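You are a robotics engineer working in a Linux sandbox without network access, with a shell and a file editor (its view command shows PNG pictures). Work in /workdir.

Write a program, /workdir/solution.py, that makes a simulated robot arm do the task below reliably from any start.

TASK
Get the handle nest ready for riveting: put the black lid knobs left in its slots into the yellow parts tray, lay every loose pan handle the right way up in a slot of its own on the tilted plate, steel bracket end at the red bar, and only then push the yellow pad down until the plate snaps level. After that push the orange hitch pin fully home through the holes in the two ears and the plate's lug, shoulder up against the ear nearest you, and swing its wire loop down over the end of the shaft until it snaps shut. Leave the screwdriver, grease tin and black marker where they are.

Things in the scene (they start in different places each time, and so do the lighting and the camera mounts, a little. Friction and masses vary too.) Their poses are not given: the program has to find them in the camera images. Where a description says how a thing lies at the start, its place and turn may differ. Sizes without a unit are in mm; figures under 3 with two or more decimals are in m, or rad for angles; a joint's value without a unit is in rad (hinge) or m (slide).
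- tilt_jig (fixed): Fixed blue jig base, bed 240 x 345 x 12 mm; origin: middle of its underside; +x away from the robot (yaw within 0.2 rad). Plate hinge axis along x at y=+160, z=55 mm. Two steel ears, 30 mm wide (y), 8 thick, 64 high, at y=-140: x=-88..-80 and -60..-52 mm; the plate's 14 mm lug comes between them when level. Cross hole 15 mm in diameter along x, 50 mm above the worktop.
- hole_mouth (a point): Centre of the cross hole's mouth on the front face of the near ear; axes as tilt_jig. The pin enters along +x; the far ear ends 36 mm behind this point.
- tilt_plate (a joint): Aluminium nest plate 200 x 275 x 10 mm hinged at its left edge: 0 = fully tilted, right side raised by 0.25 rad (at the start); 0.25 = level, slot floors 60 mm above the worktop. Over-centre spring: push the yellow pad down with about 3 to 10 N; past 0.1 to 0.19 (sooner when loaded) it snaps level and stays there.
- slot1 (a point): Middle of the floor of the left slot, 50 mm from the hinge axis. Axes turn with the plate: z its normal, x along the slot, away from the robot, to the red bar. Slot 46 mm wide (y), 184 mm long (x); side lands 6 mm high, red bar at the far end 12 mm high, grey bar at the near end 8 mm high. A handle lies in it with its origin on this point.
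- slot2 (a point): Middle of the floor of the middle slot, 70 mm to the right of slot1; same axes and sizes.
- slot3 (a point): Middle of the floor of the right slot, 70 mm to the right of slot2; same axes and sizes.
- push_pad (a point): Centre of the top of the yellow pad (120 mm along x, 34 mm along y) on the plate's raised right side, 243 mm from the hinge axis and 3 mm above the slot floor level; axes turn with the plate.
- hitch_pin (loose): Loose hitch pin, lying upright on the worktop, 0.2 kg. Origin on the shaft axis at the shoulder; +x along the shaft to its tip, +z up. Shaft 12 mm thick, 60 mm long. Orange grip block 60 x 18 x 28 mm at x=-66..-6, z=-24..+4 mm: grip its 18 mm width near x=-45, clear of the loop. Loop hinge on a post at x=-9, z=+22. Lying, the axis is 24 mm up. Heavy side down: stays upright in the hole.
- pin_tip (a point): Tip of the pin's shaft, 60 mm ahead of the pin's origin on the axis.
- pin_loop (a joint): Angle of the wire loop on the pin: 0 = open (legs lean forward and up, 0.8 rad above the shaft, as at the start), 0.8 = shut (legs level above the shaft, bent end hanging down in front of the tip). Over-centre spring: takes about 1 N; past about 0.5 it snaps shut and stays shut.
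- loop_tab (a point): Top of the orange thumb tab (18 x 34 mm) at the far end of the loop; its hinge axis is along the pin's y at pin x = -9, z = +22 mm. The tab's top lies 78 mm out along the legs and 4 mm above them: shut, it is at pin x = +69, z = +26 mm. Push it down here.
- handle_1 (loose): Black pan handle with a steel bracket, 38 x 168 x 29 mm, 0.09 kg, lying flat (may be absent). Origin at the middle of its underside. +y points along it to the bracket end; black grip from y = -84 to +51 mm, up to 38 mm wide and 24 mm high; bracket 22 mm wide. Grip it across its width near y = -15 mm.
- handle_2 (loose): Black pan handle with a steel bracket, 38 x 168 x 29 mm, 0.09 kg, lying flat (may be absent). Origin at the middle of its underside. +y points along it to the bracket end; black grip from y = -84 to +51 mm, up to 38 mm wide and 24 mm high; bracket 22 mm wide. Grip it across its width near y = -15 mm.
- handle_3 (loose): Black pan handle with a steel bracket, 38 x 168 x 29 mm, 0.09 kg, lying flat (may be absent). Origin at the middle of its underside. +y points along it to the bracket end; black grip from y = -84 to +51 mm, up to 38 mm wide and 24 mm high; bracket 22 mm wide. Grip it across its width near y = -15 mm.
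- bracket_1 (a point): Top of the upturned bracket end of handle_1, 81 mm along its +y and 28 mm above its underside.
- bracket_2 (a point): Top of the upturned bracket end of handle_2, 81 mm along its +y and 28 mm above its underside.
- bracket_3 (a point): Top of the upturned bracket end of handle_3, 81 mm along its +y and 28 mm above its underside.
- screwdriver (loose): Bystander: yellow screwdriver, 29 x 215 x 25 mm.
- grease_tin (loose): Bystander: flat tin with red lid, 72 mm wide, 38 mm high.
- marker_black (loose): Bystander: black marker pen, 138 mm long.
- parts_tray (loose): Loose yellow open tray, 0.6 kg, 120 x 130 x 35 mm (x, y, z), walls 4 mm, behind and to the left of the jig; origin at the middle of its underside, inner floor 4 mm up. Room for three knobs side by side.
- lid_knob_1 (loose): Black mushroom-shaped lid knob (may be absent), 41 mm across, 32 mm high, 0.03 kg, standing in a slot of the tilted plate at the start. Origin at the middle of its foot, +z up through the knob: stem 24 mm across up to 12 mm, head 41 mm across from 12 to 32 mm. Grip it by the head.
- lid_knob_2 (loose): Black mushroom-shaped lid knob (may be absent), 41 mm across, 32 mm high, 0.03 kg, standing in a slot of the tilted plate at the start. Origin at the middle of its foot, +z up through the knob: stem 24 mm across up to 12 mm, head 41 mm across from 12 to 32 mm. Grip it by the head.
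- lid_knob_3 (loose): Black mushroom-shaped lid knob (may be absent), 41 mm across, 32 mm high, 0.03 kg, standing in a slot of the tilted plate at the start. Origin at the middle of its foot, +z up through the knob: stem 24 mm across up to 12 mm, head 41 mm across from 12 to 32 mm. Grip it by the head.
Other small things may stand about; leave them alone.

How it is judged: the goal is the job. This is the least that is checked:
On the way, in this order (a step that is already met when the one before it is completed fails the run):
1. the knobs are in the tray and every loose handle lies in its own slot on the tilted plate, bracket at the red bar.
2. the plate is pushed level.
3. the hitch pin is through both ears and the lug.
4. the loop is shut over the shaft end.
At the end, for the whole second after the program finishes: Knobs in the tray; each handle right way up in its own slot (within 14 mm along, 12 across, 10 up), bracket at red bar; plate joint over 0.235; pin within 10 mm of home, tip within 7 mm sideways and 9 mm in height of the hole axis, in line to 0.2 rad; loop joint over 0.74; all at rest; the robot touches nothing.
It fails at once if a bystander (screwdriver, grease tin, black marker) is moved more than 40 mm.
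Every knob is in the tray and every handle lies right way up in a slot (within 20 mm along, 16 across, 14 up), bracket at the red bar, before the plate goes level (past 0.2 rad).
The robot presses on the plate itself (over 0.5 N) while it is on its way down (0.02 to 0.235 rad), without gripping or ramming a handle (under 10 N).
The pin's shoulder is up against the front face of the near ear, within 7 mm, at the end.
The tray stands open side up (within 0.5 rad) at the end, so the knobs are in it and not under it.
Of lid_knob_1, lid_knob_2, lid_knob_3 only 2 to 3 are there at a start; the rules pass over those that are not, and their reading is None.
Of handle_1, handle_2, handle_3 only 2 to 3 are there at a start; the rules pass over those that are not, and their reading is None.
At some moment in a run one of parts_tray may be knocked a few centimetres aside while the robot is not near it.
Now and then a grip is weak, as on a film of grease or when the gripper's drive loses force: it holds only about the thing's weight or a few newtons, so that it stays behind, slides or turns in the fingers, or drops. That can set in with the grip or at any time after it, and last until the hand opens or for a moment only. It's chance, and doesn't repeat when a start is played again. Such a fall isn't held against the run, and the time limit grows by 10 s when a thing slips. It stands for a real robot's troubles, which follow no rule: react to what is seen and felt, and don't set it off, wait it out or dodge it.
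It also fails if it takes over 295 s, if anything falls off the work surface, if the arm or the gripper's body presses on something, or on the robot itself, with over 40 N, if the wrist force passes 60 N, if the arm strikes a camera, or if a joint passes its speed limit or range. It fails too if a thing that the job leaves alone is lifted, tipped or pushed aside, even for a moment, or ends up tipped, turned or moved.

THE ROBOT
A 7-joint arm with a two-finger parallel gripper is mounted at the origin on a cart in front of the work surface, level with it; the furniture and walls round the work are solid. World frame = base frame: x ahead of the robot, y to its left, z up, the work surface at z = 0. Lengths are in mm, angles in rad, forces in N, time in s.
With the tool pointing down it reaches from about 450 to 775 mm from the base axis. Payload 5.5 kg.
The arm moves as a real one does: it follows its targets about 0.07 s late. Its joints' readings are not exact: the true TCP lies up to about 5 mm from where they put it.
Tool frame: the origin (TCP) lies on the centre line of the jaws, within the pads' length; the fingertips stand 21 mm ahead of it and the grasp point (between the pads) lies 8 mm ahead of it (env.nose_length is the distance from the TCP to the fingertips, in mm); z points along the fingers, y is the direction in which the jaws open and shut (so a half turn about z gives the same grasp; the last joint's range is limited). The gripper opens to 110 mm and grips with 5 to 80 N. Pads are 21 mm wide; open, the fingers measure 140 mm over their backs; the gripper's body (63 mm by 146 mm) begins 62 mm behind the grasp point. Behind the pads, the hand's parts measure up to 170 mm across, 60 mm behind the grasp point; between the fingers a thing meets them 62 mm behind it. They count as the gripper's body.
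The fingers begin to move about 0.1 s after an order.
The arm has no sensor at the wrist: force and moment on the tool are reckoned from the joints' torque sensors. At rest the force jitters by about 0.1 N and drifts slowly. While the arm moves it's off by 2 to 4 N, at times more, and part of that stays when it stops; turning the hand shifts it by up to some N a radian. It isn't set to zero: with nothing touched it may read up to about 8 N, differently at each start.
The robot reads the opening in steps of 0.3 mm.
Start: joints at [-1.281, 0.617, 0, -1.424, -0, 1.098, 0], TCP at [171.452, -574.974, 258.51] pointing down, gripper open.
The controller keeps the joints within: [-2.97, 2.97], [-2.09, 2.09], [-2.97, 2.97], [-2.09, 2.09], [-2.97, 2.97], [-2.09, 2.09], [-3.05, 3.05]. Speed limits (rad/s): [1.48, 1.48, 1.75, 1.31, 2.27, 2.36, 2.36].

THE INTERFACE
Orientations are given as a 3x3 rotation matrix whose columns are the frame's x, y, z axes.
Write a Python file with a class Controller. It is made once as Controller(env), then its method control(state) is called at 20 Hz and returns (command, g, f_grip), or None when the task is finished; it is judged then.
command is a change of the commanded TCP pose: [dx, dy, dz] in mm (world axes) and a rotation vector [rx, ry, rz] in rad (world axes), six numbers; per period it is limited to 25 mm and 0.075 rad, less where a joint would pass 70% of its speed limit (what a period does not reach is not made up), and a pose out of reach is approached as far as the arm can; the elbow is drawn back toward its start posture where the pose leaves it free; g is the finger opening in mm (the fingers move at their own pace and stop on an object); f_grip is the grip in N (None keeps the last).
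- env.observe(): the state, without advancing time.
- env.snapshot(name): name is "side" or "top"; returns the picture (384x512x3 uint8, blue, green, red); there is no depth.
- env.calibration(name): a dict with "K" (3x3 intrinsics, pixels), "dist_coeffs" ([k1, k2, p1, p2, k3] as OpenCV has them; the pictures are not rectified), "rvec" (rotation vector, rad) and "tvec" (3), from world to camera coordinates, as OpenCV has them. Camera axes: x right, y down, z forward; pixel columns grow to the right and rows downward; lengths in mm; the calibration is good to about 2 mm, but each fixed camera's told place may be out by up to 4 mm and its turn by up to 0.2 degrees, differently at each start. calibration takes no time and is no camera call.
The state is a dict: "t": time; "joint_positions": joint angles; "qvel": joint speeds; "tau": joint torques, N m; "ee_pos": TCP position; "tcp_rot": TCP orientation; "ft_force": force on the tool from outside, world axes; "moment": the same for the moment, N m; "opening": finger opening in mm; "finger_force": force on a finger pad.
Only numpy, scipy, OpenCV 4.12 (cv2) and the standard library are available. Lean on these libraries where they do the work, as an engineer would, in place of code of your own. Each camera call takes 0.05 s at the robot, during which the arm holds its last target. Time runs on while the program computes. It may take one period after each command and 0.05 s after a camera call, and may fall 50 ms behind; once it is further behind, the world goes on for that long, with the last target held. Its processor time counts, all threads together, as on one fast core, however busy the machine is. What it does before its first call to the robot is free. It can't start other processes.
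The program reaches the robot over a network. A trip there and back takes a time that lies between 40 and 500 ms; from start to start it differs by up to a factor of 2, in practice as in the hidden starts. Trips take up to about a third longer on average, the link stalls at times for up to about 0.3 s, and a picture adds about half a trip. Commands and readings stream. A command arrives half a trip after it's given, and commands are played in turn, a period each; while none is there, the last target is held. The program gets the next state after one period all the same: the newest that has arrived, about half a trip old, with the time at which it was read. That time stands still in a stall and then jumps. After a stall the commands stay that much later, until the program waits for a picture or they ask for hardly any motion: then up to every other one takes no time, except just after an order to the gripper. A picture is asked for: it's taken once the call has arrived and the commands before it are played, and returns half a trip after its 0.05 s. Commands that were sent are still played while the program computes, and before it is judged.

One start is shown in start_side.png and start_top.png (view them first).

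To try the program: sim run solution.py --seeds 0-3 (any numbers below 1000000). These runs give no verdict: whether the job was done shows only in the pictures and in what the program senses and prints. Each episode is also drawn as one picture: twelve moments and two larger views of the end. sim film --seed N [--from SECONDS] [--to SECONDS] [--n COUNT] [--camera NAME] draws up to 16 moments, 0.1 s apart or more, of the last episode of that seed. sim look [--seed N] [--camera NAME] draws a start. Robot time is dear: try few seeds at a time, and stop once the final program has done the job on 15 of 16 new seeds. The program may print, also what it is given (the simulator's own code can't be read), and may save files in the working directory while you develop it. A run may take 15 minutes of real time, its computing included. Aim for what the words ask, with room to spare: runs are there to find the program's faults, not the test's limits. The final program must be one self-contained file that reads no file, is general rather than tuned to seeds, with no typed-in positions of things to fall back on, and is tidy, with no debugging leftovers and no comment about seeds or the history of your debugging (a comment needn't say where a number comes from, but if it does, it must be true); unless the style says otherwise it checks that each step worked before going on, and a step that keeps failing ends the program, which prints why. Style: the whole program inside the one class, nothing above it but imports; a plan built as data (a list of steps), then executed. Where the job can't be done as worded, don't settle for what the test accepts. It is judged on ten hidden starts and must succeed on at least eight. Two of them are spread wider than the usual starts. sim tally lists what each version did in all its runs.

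View /workdir/start_side.png

View /workdir/start_top.png

```bash
cd /workdir; ls -la; sim --help; sim run --help; sim look --help; sim film --help; nproc; python3 -V
```

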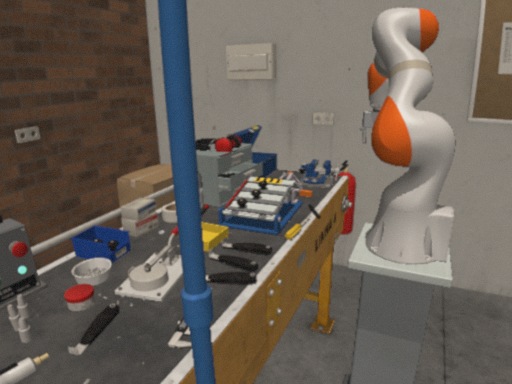

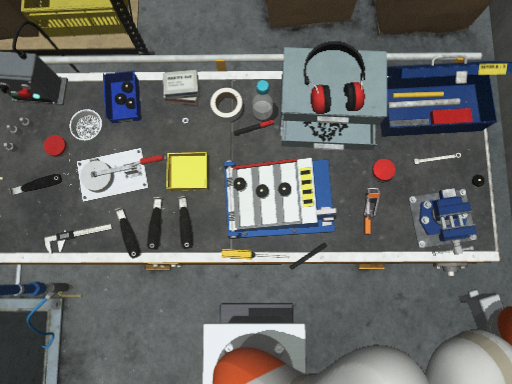

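```text
total 640
drwxr-xr-x  3 agent agent   4096 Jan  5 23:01 .
drwxr-xr-x 23 root  root    4096 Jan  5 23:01 ..
drwxr-xr-x  2 agent agent   4096 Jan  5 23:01 pics
-rw-r--r--  1 agent agent 320182 Jan  1  1970 start_side.png
-rw-r--r--  1 agent agent 316399 Jan  1  1970 start_top.png
usage: sim [-h] {run,look,film,tally} ...

positional arguments:
  {run,look,film,tally}

options:
  -h, --help            show this help message and exit
usage: sim run [-h] [--seeds SEEDS] [--film] program

positional arguments:
  program

options:
  -h, --help     show this help message and exit
  --seeds SEEDS
  --film
usage: sim look [-h] [--seed SEED] [--camera CAMERA]

options:
  -h, --help       show this help message and exit
  --seed SEED
  --camera CAMERA
usage: sim film [-h] [--seed SEED] [--from START] [--to STOP] [--n N]
                [--camera CAMERA]

options:
  -h, --help       show this help message and exit
  --seed SEED
  --from START
  --to STOP
  --n N
  --camera CAMERA
4
Python 3.13.15
```

```bash
cd /workdir; ls pics; sim tally; for s in 0 1 2 3; do sim look --seed $s; done; ls -la pics; python3 -c "
import cv2
for n in ['top','side']:
    a=cv2.imread(f'start_{n}.png');print(a.shape);cv2.imwrite(f'/tmp/{n}.png',cv2.resize(a,None,fx=3,fy=3,interpolation=cv2.INTER_CUBIC))"; pip list 2>/dev/null
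```

View /tmp/top.png

View /tmp/side.png

```text
no runs yet
picture: /workdir/pics/look_1.png
picture: /workdir/pics/look_2.png
picture: /workdir/pics/look_3.png
picture: /workdir/pics/look_4.png
total 1260
drwxr-xr-x 2 agent agent   4096 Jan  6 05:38 .
drwxr-xr-x 3 agent agent   4096 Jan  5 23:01 ..
-rw-r--r-- 1 agent agent 317381 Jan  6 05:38 look_1.png
-rw-r--r-- 1 agent agent 315425 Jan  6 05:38 look_2.png
-rw-r--r-- 1 agent agent 320078 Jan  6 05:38 look_3.png
-rw-r--r-- 1 agent agent 319419 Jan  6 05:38 look_4.png
(384, 512, 3)
(384, 512, 3)
```

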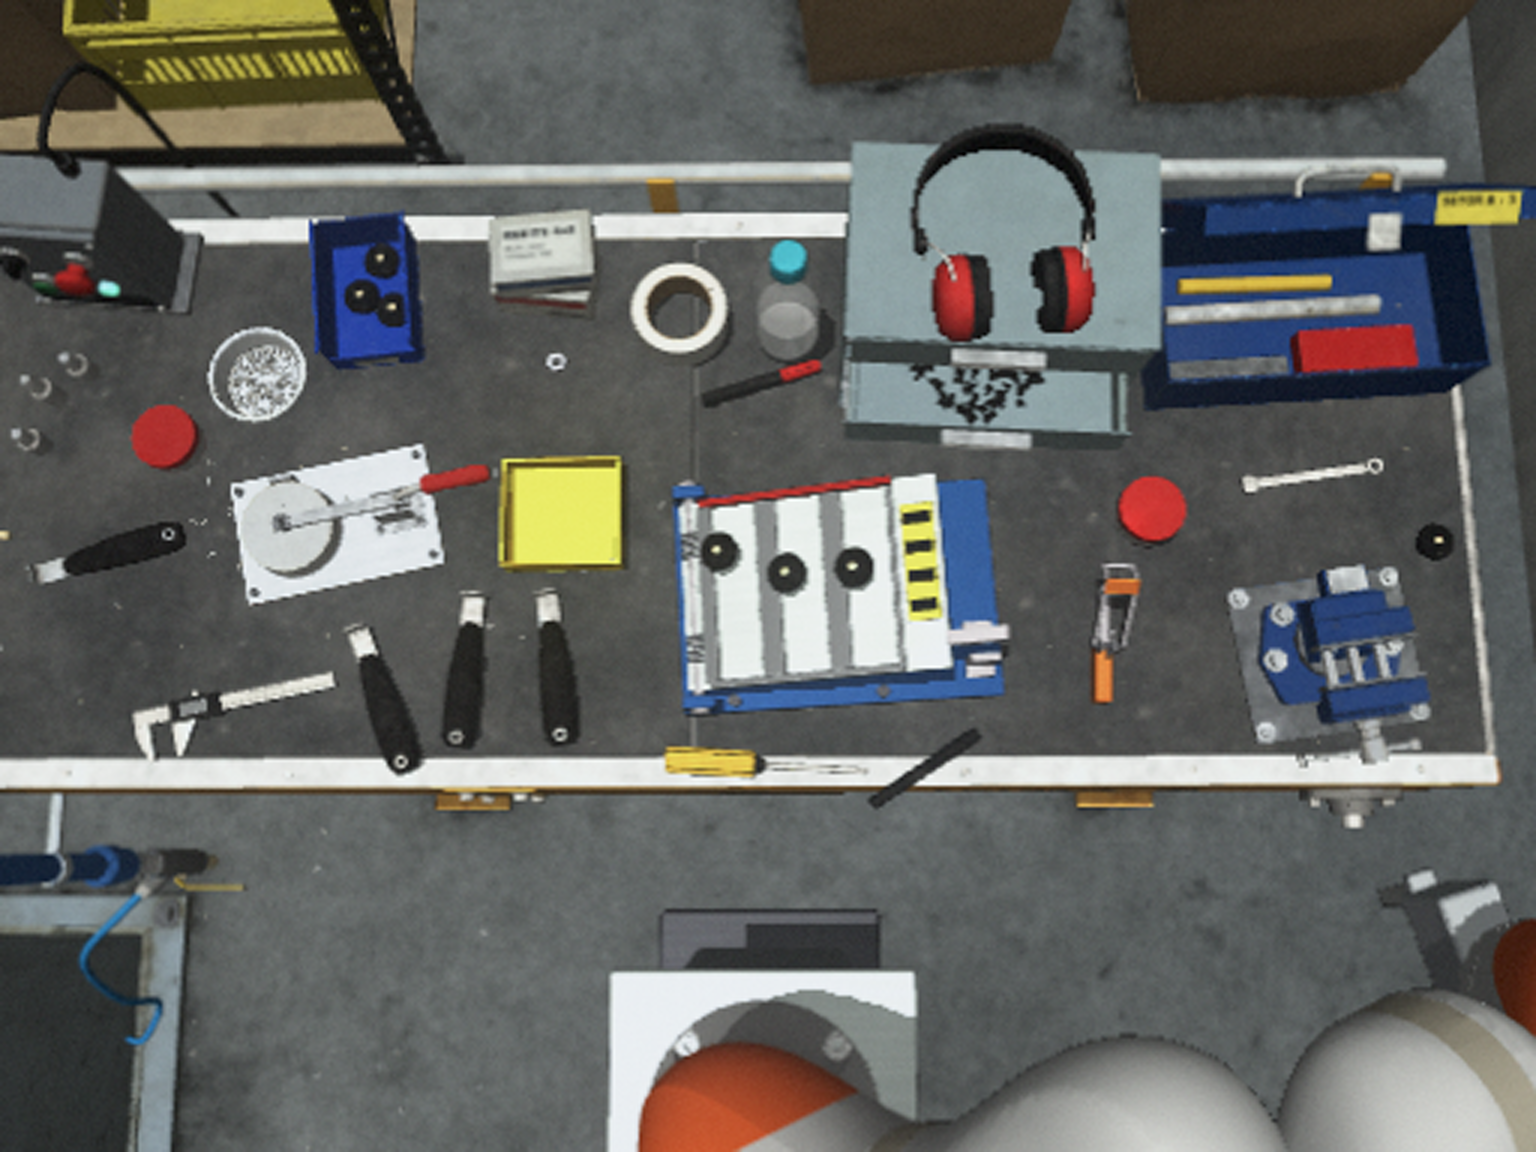

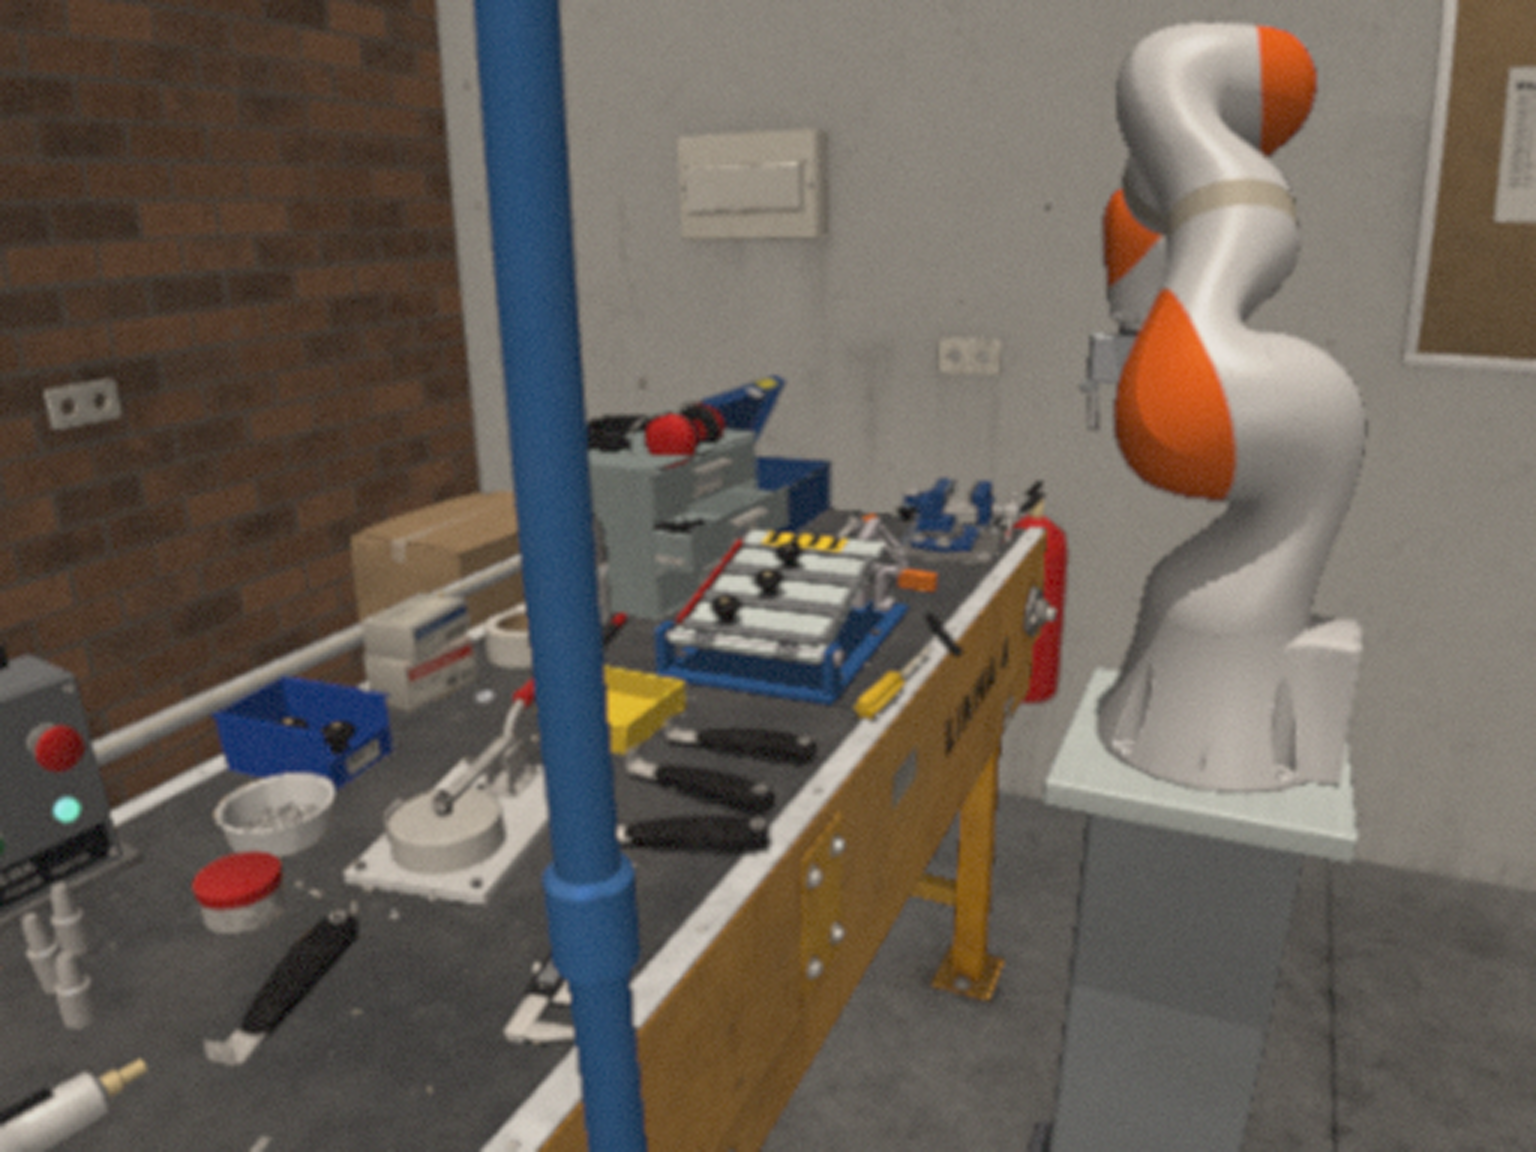

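```bash
cd /workdir; mkdir -p data dev; cat > dev/cap.py <<'E'
import numpy as np, pickle, time, os
class Controller:
    def __init__(s, env):
        s.env=env; s.n=0; s.log=[]
    def control(s, st):
        s.log.append(st); s.n+=1
        if s.n<4: return np.zeros(6),110,None
        d={'cal':{n:s.env.calibration(n) for n in('top','side')},'top':[],'side':[]}
        for i in range(3):
            d['top'].append(s.env.snapshot('top')); s.log.append(s.env.observe())
        d['side'].append(s.env.snapshot('side'))
        d['log']=s.log
        k=len([f for f in os.listdir('/workdir/data') if f.startswith('cap')])
        pickle.dump(d,open('/workdir/data/cap%d.pkl'%k,'wb'))
        print(k,[round(l['t'],3) for l in s.log], s.env.nose_length)
        if k==0: print(d['cal'],st)
        return None
E
time sim run dev/cap.py --seeds 0; ls data
```

```text
seed 0: ran (2.48 s)
  peaks (forces smoothed over 0.04 s; joint_speed as a share of its limit): {'wrist_N': 0.03, 'joint_speed': 0.0}
  printed:
    0 [0.0, 0.0, 0.025, 0.092, 0.375, 0.625, 0.875] 21.0
    {'top': {'K': array([[453.27171141,   0.        , 253.03121083],
           [  0.        , 453.27171141, 196.44509825],
           [  0.        ,   0.        ,   1.        ]]), 'dist_coeffs': array([-0.01586973,  0.        ,  0.        ,  0.        ,  0.        ]), 'rvec': array([ 2.13968308, -2.13066204,  0.18080422]), 'tvec': array([  -4.55174261,  538.3239899 , 1366.6841227 ])}, 'side': {'K': array([[346.46026401,   0.        , 261.96994112],
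           [  0.        , 346.46026401, 192.47100909],
           [  0.        ,   0.        ,   1.        ]]), 'dist_coeffs': array([-0.0930962,  0.       ,  0.       ,  0.       ,  0.       ]), 'rvec': array([ 0.50102235, -2.3036656 ,  1.64494109]), 'tvec': array([ 450.87158384,  165.30166902, 1132.80485466])}} {'t': 0.0917, 'joint_positions': array([-1.28100072e+00,  6.17296735e-01,  5.18953791e-06, -1.42439922e+00,
            3.02998865e-06,  1.09829395e+00,  4.66285505e-06]), 'qvel': array([ 0.0011258 ,  0.00017992,  0.00094556,  0.00467547, -0.00144731,
            0.00065768, -0.00080258]), 'tau': array([ -1.20781617, -62.18038951,  -1.68050232,  26.33096181,
            -1.36753197,  -0.33655157,  -0.07646511]), 'ee_pos': array([ 171.45571595, -574.97533114,  258.51245761]), 'tcp_rot': array([[-2.85754250e-01,  9.58302820e-01,  4.63467354e-04],
           [ 9.58301591e-01,  2.85754626e-01, -1.53429021e-03],
           [-1.60275257e-03,  5.71155494e-06, -9.99998716e-01]]), 'ft_force': array([ 1.60613084,  1.69002583, -2.77316045]), 'moment': array([ 0.29949205, -0.43928666, -0.08590538]), 'finger_force': 0.0, 'opening': 110.433}
seed 0 drawn, picture: /workdir/pics/film_1_0.png
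1 run
cap0.pkl

real	0m16.757s
user	0m0.037s
sys	0m0.000s
```

```bash
cd /workdir; time sim run dev/cap.py --seeds 1-11 | grep -v peaks; ls data
```

View /workdir/pics/film_1_0.png

```text
seed 1: ran (2.23 s)
  printed:
    1 [0.0, 0.0, 0.058, 0.108, 0.283, 0.45, 0.683] 21.0
seed 2: ran (2.49 s)
  printed:
    4 [0.0, 0.0, 0.008, 0.033, 0.45, 0.667, 0.917] 21.0
seed 3: ran (2.53 s)
  printed:
    2 [0.0, 0.0, 0.033, 0.075, 0.367, 0.625, 0.9] 21.0
seed 4: ran (2.39 s)
  printed:
    3 [0.0, 0.0, 0.033, 0.1, 0.317, 0.525, 0.767] 21.0
seed 5: ran (2.58 s)
  printed:
    5 [0.0, 0.0, 0.042, 0.092, 0.517, 0.75, 0.983] 21.0
seed 6: ran (2.75 s)
  printed:
    6 [0.0, 0.0, 0.033, 0.075, 0.342, 0.617, 0.892] 21.0
seed 7: ran (2.63 s)
  printed:
    7 [0.0, 0.0, 0.008, 0.058, 0.35, 0.65, 0.967] 21.0
seed 8: ran (2.44 s)
  printed:
    9 [0.0, 0.0, 0.008, 0.075, 0.342, 0.592, 0.833] 21.0
seed 9: ran (2.48 s)
  printed:
    10 [0.0, 0.0, 0.033, 0.058, 0.367, 0.592, 0.85] 21.0
seed 10: ran (2.33 s)
  printed:
    8 [0.0, 0.0, 0.042, 0.092, 0.308, 0.525, 0.742] 21.0
seed 11: ran (2.6 s)
  printed:
    11 [0.0, 0.0, 0.033, 0.067, 0.35, 0.658, 0.925] 21.0
seed 1 drawn, picture: /workdir/pics/film_12_1.png
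seed 2 drawn, picture: /workdir/pics/film_12_2.png
seed 3 drawn, picture: /workdir/pics/film_12_3.png
seed 4 drawn, picture: /workdir/pics/film_12_4.png
seed 5 drawn, picture: /workdir/pics/film_12_5.png
seed 6 drawn, picture: /workdir/pics/film_12_6.png
seed 7 drawn, picture: /workdir/pics/film_12_7.png
seed 8 drawn, picture: /workdir/pics/film_12_8.png
seed 9 drawn, picture: /workdir/pics/film_12_9.png
seed 10 drawn, picture: /workdir/pics/film_12_10.png
seed 11 drawn, picture: /workdir/pics/film_12_11.png
11 run
cap0.pkl
cap1.pkl
cap10.pkl
cap11.pkl
cap2.pkl
cap3.pkl
cap4.pkl
cap5.pkl
cap6.pkl
cap7.pkl
cap8.pkl
cap9.pkl

real	1m47.294s
user	0m0.042s
sys	0m0.014s
```

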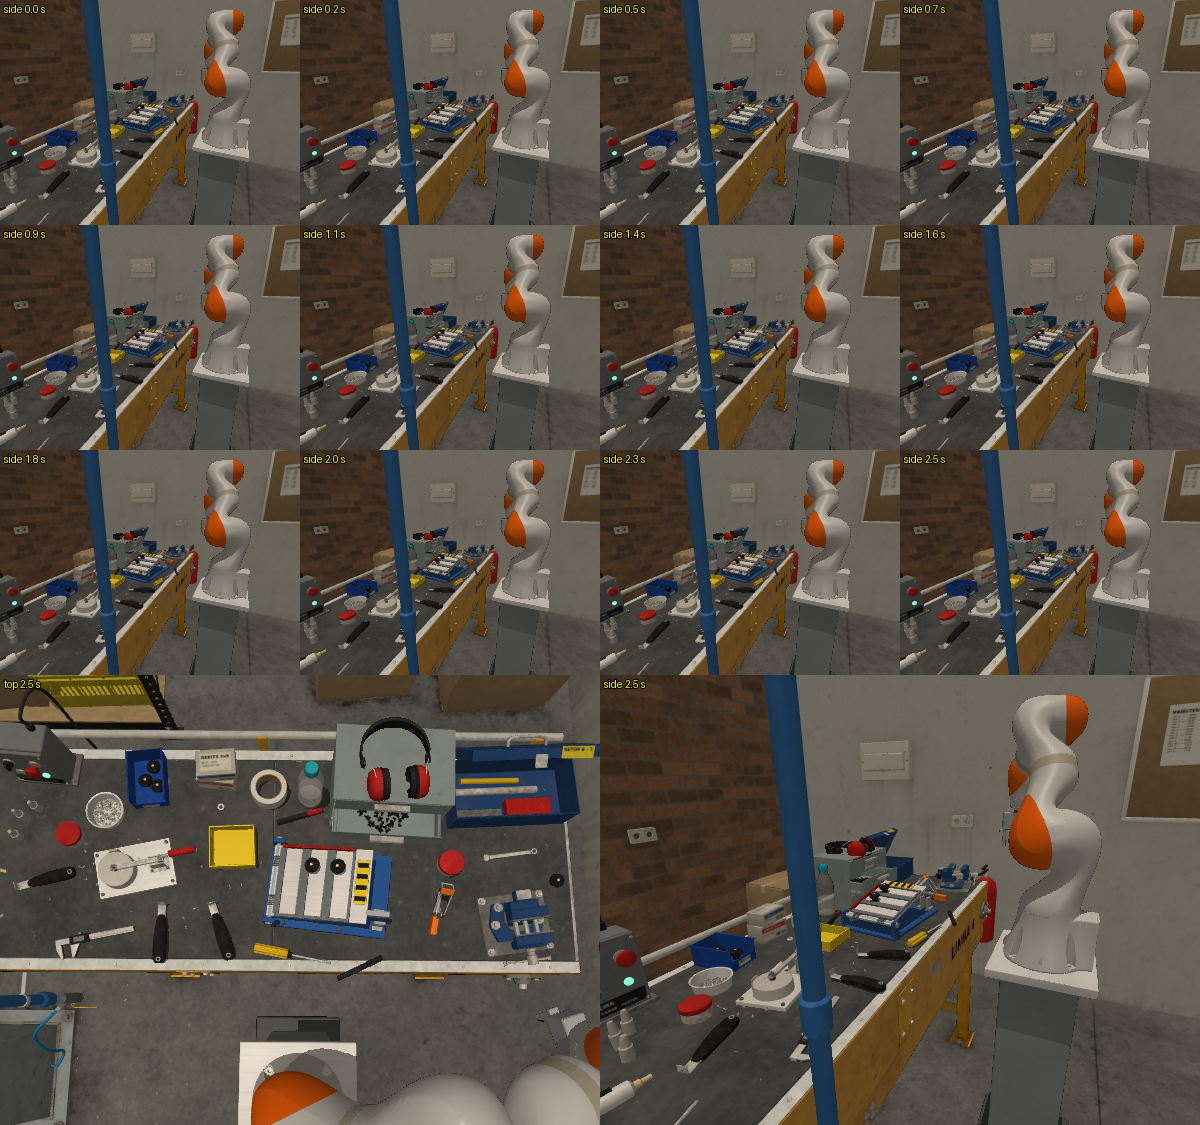

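```bash
cd /workdir; cat > dev/u.py <<'E'
import numpy as np, cv2, pickle
def load(k): return pickle.load(open(f'/workdir/data/cap{k}.pkl','rb'))
def proj(c,P):
    P=np.asarray(P,float); R=cv2.Rodrigues(c['rvec'])[0]; q=P@R.T+c['tvec']; x=q[...,:2]/q[...,2:]
    r=(x**2).sum(-1,keepdims=True); x=x*(1+c['dist_coeffs'][0]*r)
    return x*c['K'][0,0]+c['K'][:2,2]
def rect(im,c,z,x0=330,x1=850,y0=-520,y1=520,s=1.):
    X,Y=np.meshgrid(np.arange(x1,x0,-s),np.arange(y1,y0,-s),indexing='ij')
    uv=proj(c,np.stack([X,Y,X*0+z],-1)).astype('f4')
    return cv2.remap(im,uv,None,cv2.INTER_CUBIC)
def tile(ims,n):
    ims=list(ims)
    while len(ims)%n: ims.append(ims[0]*0)
    return np.vstack([np.hstack(ims[i:i+n]) for i in range(0,len(ims),n)])
E
cd dev; python3 -c "
from u import *
o=[]
for k in range(12):
    d=load(k);c=d['cal']['top'];im=np.mean(d['top'],0).astype('u1')
    for n in('top','side'):
        cc=d['cal'][n];print(k,n,(-cv2.Rodrigues(cc['rvec'])[0].T@cc['tvec']).round(),cc['K'][0,0].round(),cc['dist_coeffs'],end=' ')
    print(np.std(np.float32(d['top'][0])-d['top'][1]))
    o.append(rect(im,c,20,s=1.6))
cv2.imwrite('/tmp/a.png',tile(o,3))
o=[]
for k in range(4):
    d=load(k);c=d['cal']['top'];im=np.mean(d['top'],0).astype('u1')
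    o.append(rect(im,c,50,380,760,-440,160,s=0.65))
cv2.imwrite('/tmp/b.png',tile(o,2))
"
```

View /tmp/a.png

View /tmp/b.png

```text
0 top [ 304.    0. 1437.] 453.0 [-0.01586973  0.          0.          0.          0.        ] 0 side [ -33. 1111.  527.] 346.0 [-0.0930962  0.         0.         0.         0.       ] 2.427769
1 top [ 306.  -11. 1434.] 453.0 [-0.01586973  0.          0.          0.          0.        ] 1 side [ -15. 1116.  550.] 346.0 [-0.0930962  0.         0.         0.         0.       ] 2.4362736
2 top [ 306.  -19. 1456.] 453.0 [-0.01586973  0.          0.          0.          0.        ] 2 side [ -33. 1107.  542.] 346.0 [-0.0930962  0.         0.         0.         0.       ] 2.4339752
3 top [ 308.  -13. 1432.] 453.0 [-0.01586973  0.          0.          0.          0.        ] 3 side [ -26. 1118.  551.] 346.0 [-0.0930962  0.         0.         0.         0.       ] 2.4094367
4 top [ 290.  -18. 1461.] 453.0 [-0.01586973  0.          0.          0.          0.        ] 4 side [ -11. 1110.  545.] 346.0 [-0.0930962  0.         0.         0.         0.       ] 2.3868496
5 top [ 282.  -12. 1461.] 453.0 [-0.01586973  0.          0.          0.          0.        ] 5 side [  -3. 1106.  535.] 346.0 [-0.0930962  0.         0.         0.         0.       ] 2.4605262
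6 top [ 290.  -32. 1461.] 453.0 [-0.01586973  0.          0.          0.          0.        ] 6 side [ -29. 1104.  550.] 346.0 [-0.0930962  0.         0.         0.         0.       ] 2.507642
7 top [ 3.08e+02 -1.00e+00  1.43e+03] 453.0 [-0.01586973  0.          0.          0.          0.        ] 7 side [ -31. 1091.  520.] 346.0 [-0.0930962  0.         0.         0.         0.       ] 2.5128179
8 top [ 294.  -15. 1464.] 453.0 [-0.01586973  0.          0.          0.          0.        ] 8 side [ -18. 1130.  526.] 346.0 [-0.0930962  0.         0.         0.         0.       ] 2.3648145
9 top [ 280.   -5. 1451.] 453.0 [-0.01586973  0.          0.          0.          0.        ] 9 side [  -4. 1120.  543.] 346.0 [-0.0930962  0.         0.         0.         0.       ] 2.4067123
10 top [ 278.  -18. 1457.] 453.0 [-0.01586973  0.          0.          0.          0.        ] 10 side [ -14. 1091.  535.] 346.0 [-0.0930962  0.         0.         0.         0.       ] 2.4115648
11 top [ 284.  -14. 1431.] 453.0 [-0.01586973  0.          0.          0.          0.        ] 11 side [ -28. 1109.  530.] 346.0 [-0.0930962  0.         0.         0.         0.       ] 2.4561524
```

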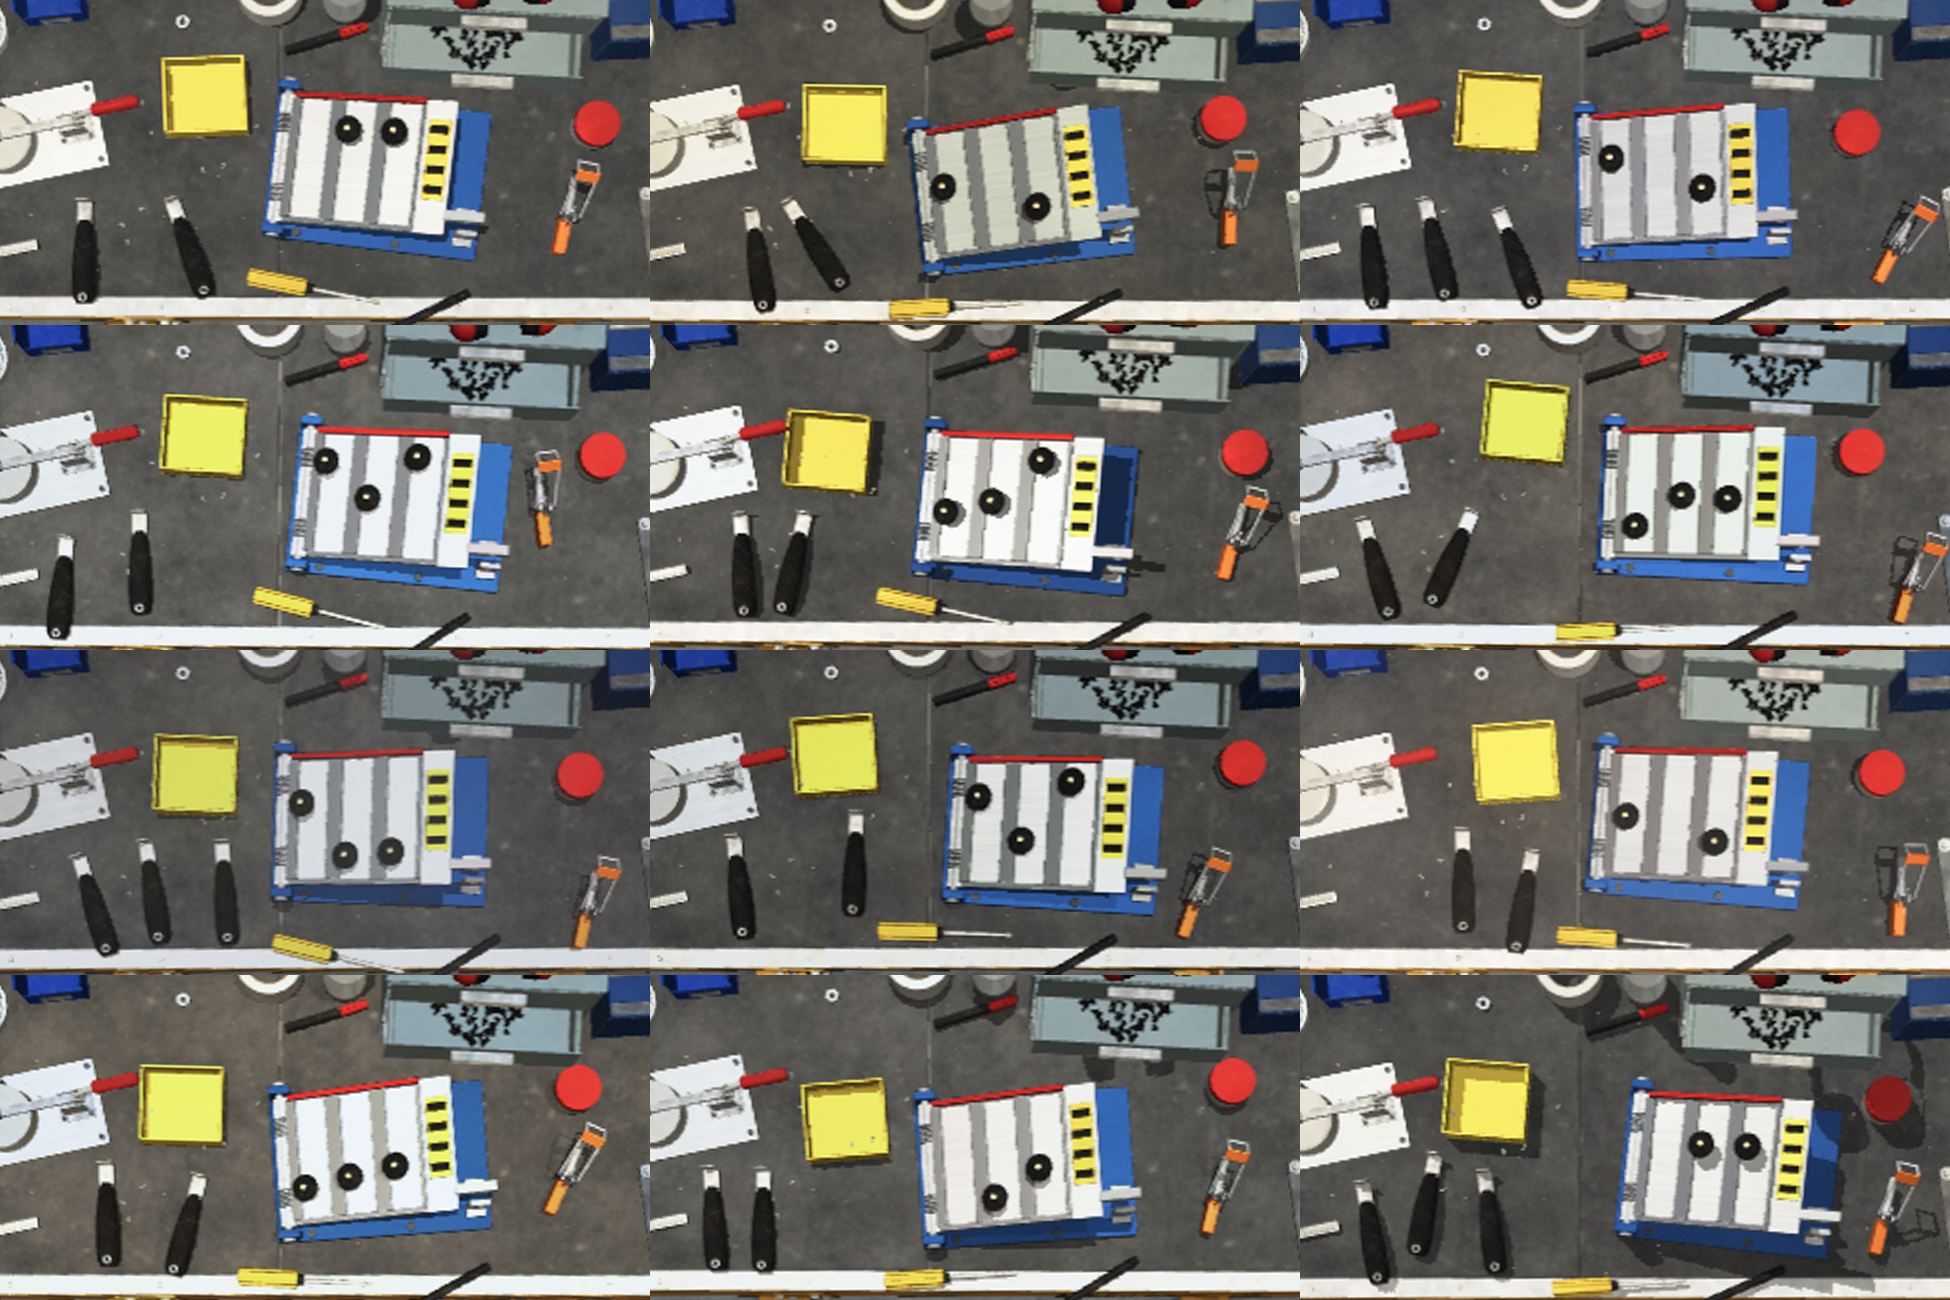

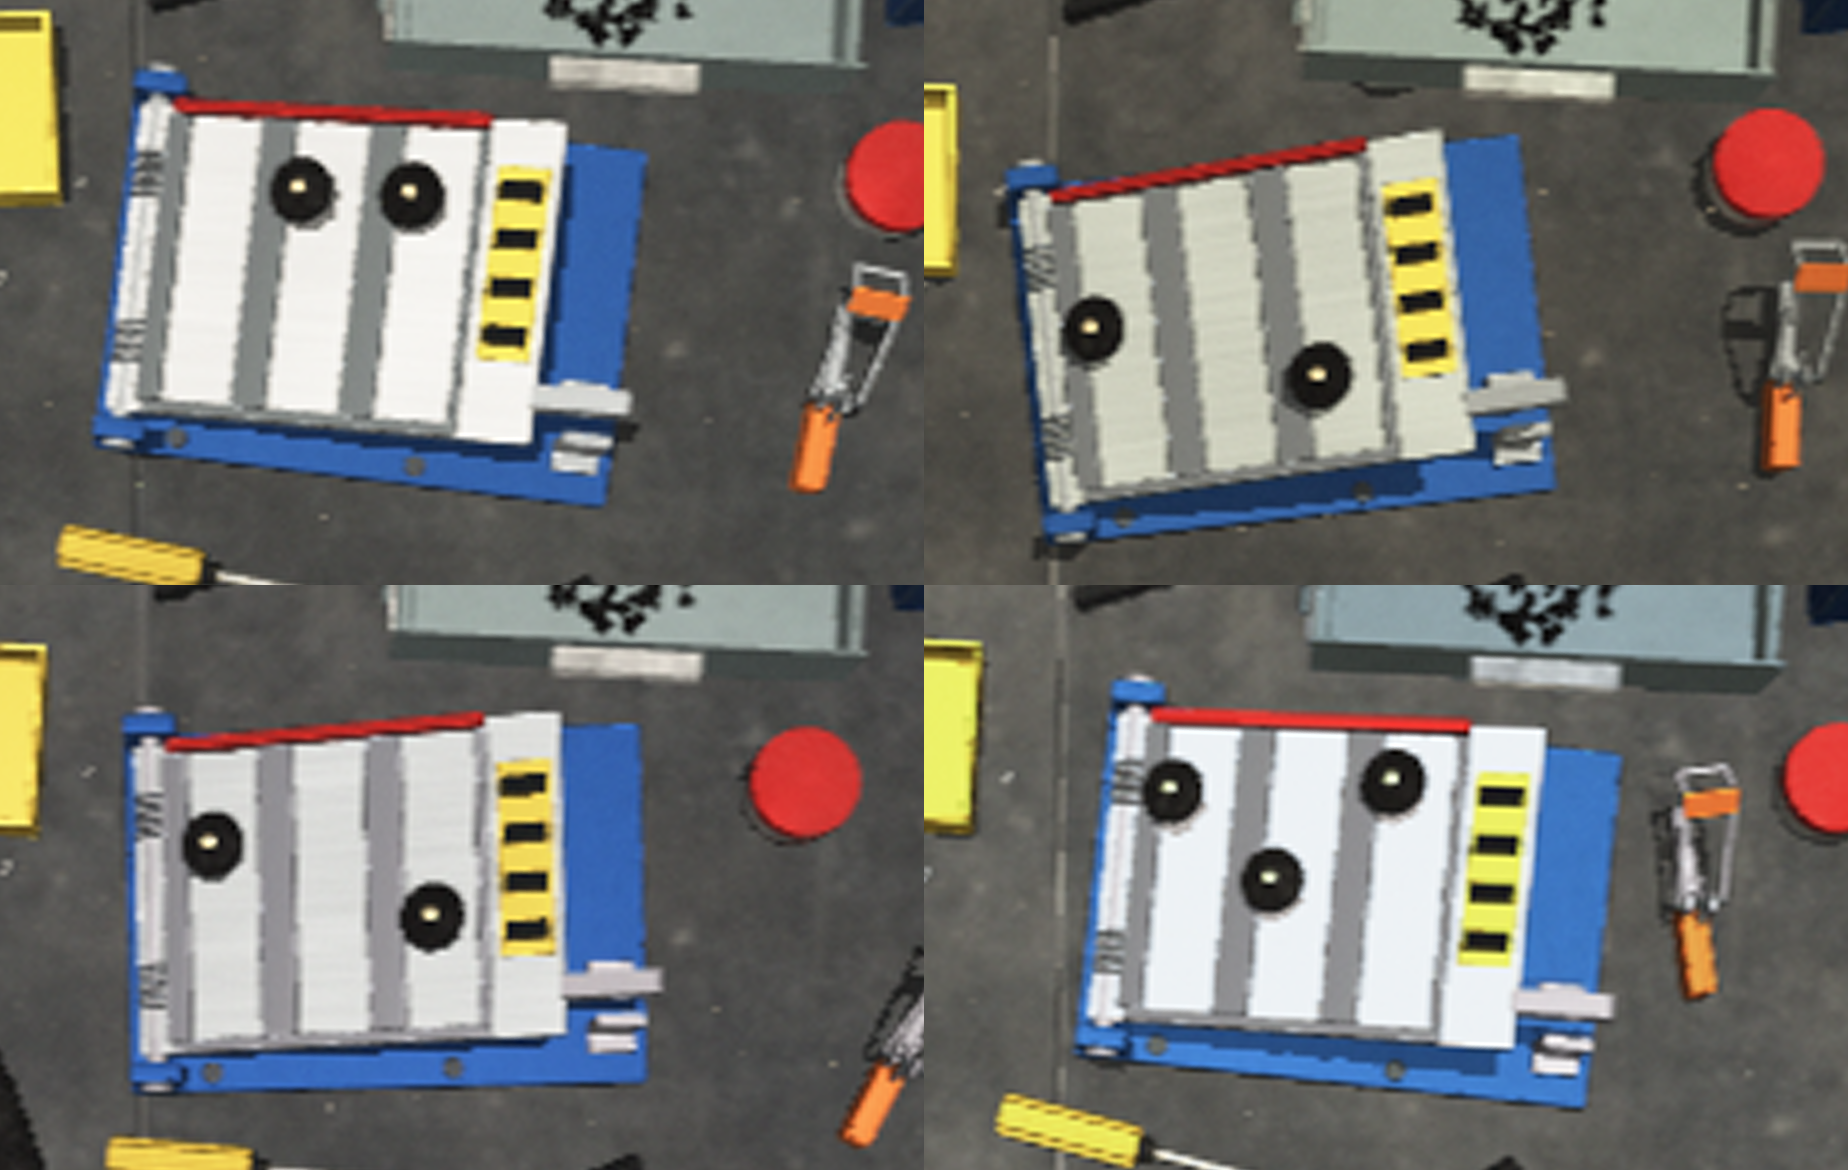

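```bash
cd /workdir/dev; cat > j.py <<'E'
from u import *
from scipy.optimize import minimize
from scipy.spatial.transform import Rotation as Ro
from scipy.ndimage import map_coordinates
import time
def Rz(a): return np.array([[np.cos(a),-np.sin(a),0],[np.sin(a),np.cos(a),0],[0,0,1]])
def plate(P,t=.25):
    P=np.asarray(P,float); x,s,h=P[...,0],P[...,1],P[...,2]+5
    return np.stack([x,160-s*np.cos(t)+h*np.sin(t),55+s*np.sin(t)+h*np.cos(t)],-1)
def back(c,uv,z):
    n=cv2.undistortPoints(np.float64(uv).reshape(-1,1,2),c['K'],c['dist_coeffs']).reshape(-1,2)
    R=cv2.Rodrigues(c['rvec'])[0];o=-R.T@c['tvec'];d=np.c_[n,np.ones(len(n))]@R
    return o+d*((z-o[2])/d[:,2])[:,None]
def W(p,P): return P@Rz(p[2]).T+[p[0],p[1],0]
def fit(im,c):
    b,g,r=im.transpose(2,0,1)
    F={'red':r-np.maximum(g,b),'blue':b-r,'yel':np.minimum(r,g)-b,'lum':im.min(2)}
    n,l,st,_=cv2.connectedComponentsWithStats(((r>1.8*np.maximum(g,b))&(r>60)).astype('u1'))
    best=None
    for i in range(1,n):
        if st[i,4]<50: continue
        uv=np.argwhere(l==i)[:,::-1];P=back(c,uv,95)
        L=np.ptp(P[:,1])
        if 170<L<250: best=uv,P
    uv,P=best; s=20+205*(P[:,1].max()-P[:,1])/np.ptp(P[:,1]); Q=plate(np.c_[s*0+96,s,s*0+10]);P=back(c,uv,Q[:,2])
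    yaw=-np.arctan(np.polyfit(P[:,1],P[:,0],1)[0]); p0=np.r_[(P-Q@Rz(yaw).T).mean(0)[:2],yaw]
    E=[]
    def edge(f,a,b,n,T=plate):
        p=np.linspace(a,b,int(np.linalg.norm(np.subtract(a,b))/3)); n=np.array(n)*2.5
        E.append((f,T(p+n),T(p-n)))
    for s in(50,120,190):
        edge('lum',(-85,s-23,6),(85,s-23,6),(0,1,0));edge('lum',(-85,s+23,0),(85,s+23,0),(0,-1,0))
        edge('lum',(92,s-18,0),(92,s+18,0),(-1,0,0));edge('lum',(-92,s-18,8),(-92,s+18,8),(1,0,0))
    for k in(1,-1):
        edge('yel',(-56,243+17*k,3),(56,243+17*k,3),(0,-k,0));edge('yel',(60*k,229,3),(60*k,257,3),(-k,0,0))
    I=lambda p:p
    edge('blue',(-120,-165,0),(-120,130,0),(1,0,0),I);edge('blue',(-30,-172.5,12),(110,-172.5,12),(0,1,0),I)
    def sm(f,P): return map_coordinates(F[f],proj(c,P).T[::-1],order=1)
    def sc(p,E=E): return -sum((sm(f,W(p,a))-sm(f,W(p,b))).sum() for f,a,b in E)
    r=minimize(sc,p0,method='Nelder-Mead',options=dict(initial_simplex=p0+np.r_[np.zeros((1,3)),np.diag([3,3,.02])],xatol=.02,fatol=1))
    res=[]
    for f,a,b in E:
        ds=np.arange(-4,4,.1);n=(a-b)/5
        res.append(ds[np.argmin([sc(r.x,[(f,a+n*d,b+n*d)]) for d in ds])])
    return p0,r.x,np.array(res)
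if __name__=='__main__':
  np.set_printoptions(precision=2,suppress=True,linewidth=200)
  A=[];B=[];RS=[];S=[]
  for k in range(12):
    d=load(k);c=d['cal']['top'];im=np.mean(d['top'],0).astype('f4')
    p0,p,res=fit(im,c);print(p,p-p0);RS.append(res)
    X,Sx=np.meshgrid(np.arange(150,-150,-1/3),np.arange(-40,340,1/3),indexing='ij')
    A.append(cv2.remap(im,proj(c,W(p,plate(np.stack([X,Sx,X*0],-1)))).astype('f4'),None,cv2.INTER_CUBIC))
    B.append(cv2.remap(im,proj(c,W(p,np.stack([X,160-Sx,X*0+64],-1))).astype('f4'),None,cv2.INTER_CUBIC))
    Z,X=np.meshgrid(np.arange(150,-20,-1/3),np.arange(190,-190,-1/3),indexing='ij')
    S.append(cv2.remap(d['side'][0],proj(d['cal']['side'],W(p,np.stack([X,X*0+172.5,Z],-1))).astype('f4'),None,cv2.INTER_CUBIC))
  print(np.mean(RS,0),np.std(RS,0),sep='\n')
  o=[]
  for a in(A,B,S):
    a=np.mean(a,0).clip(0,255).astype('u1');a[::30,::3]=(0,255,0);a[::3,::30]=(0,255,0);o.append(a)
  cv2.imwrite('/tmp/a.png',o[0]);cv2.imwrite('/tmp/b.png',np.vstack(o[1:]))
E
python3 j.py
```

View /tmp/a.png

View /tmp/b.png

```text
[-45.64 -46.51   0.17] [-0.66  2.56  0.01]
[-47.   -52.73   0.28] [ 2.67 -2.35  0.02]
[-46.05 -56.06   0.31] [-0.54  1.35  0.04]
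[-46.71 -36.53   0.07] [ 5.29  1.58 -0.  ]
[-36.31 -57.16   0.35] [-0.38 -2.97  0.05]
[-39.34 -53.56   0.28] [-2.    1.14  0.01]
[-37.66 -55.56   0.35] [-0.06 -0.57  0.02]
[-45.92 -59.49   0.22] [ 3.08 -3.88  0.  ]
[-39.39 -48.03   0.29] [0.68 5.52 0.01]
[-38.23 -55.36   0.21] [ 2.36  0.31 -0.02]
[-26.43 -49.21   0.34] [1.89 3.55 0.02]
[-51.45 -36.49   0.16] [-3.5   9.68  0.02]
[ 0.14  0.36 -0.72 -4.    0.33 -1.51 -0.68 -4.   -0.32 -0.87  0.79 -4.    1.74  0.78 -0.57 -4.   -4.    0.12]
[2.73 1.47 2.7  0.   1.73 2.31 2.58 0.   2.4  2.24 2.92 0.   2.6  2.9  2.93 0.   0.   3.21]
```

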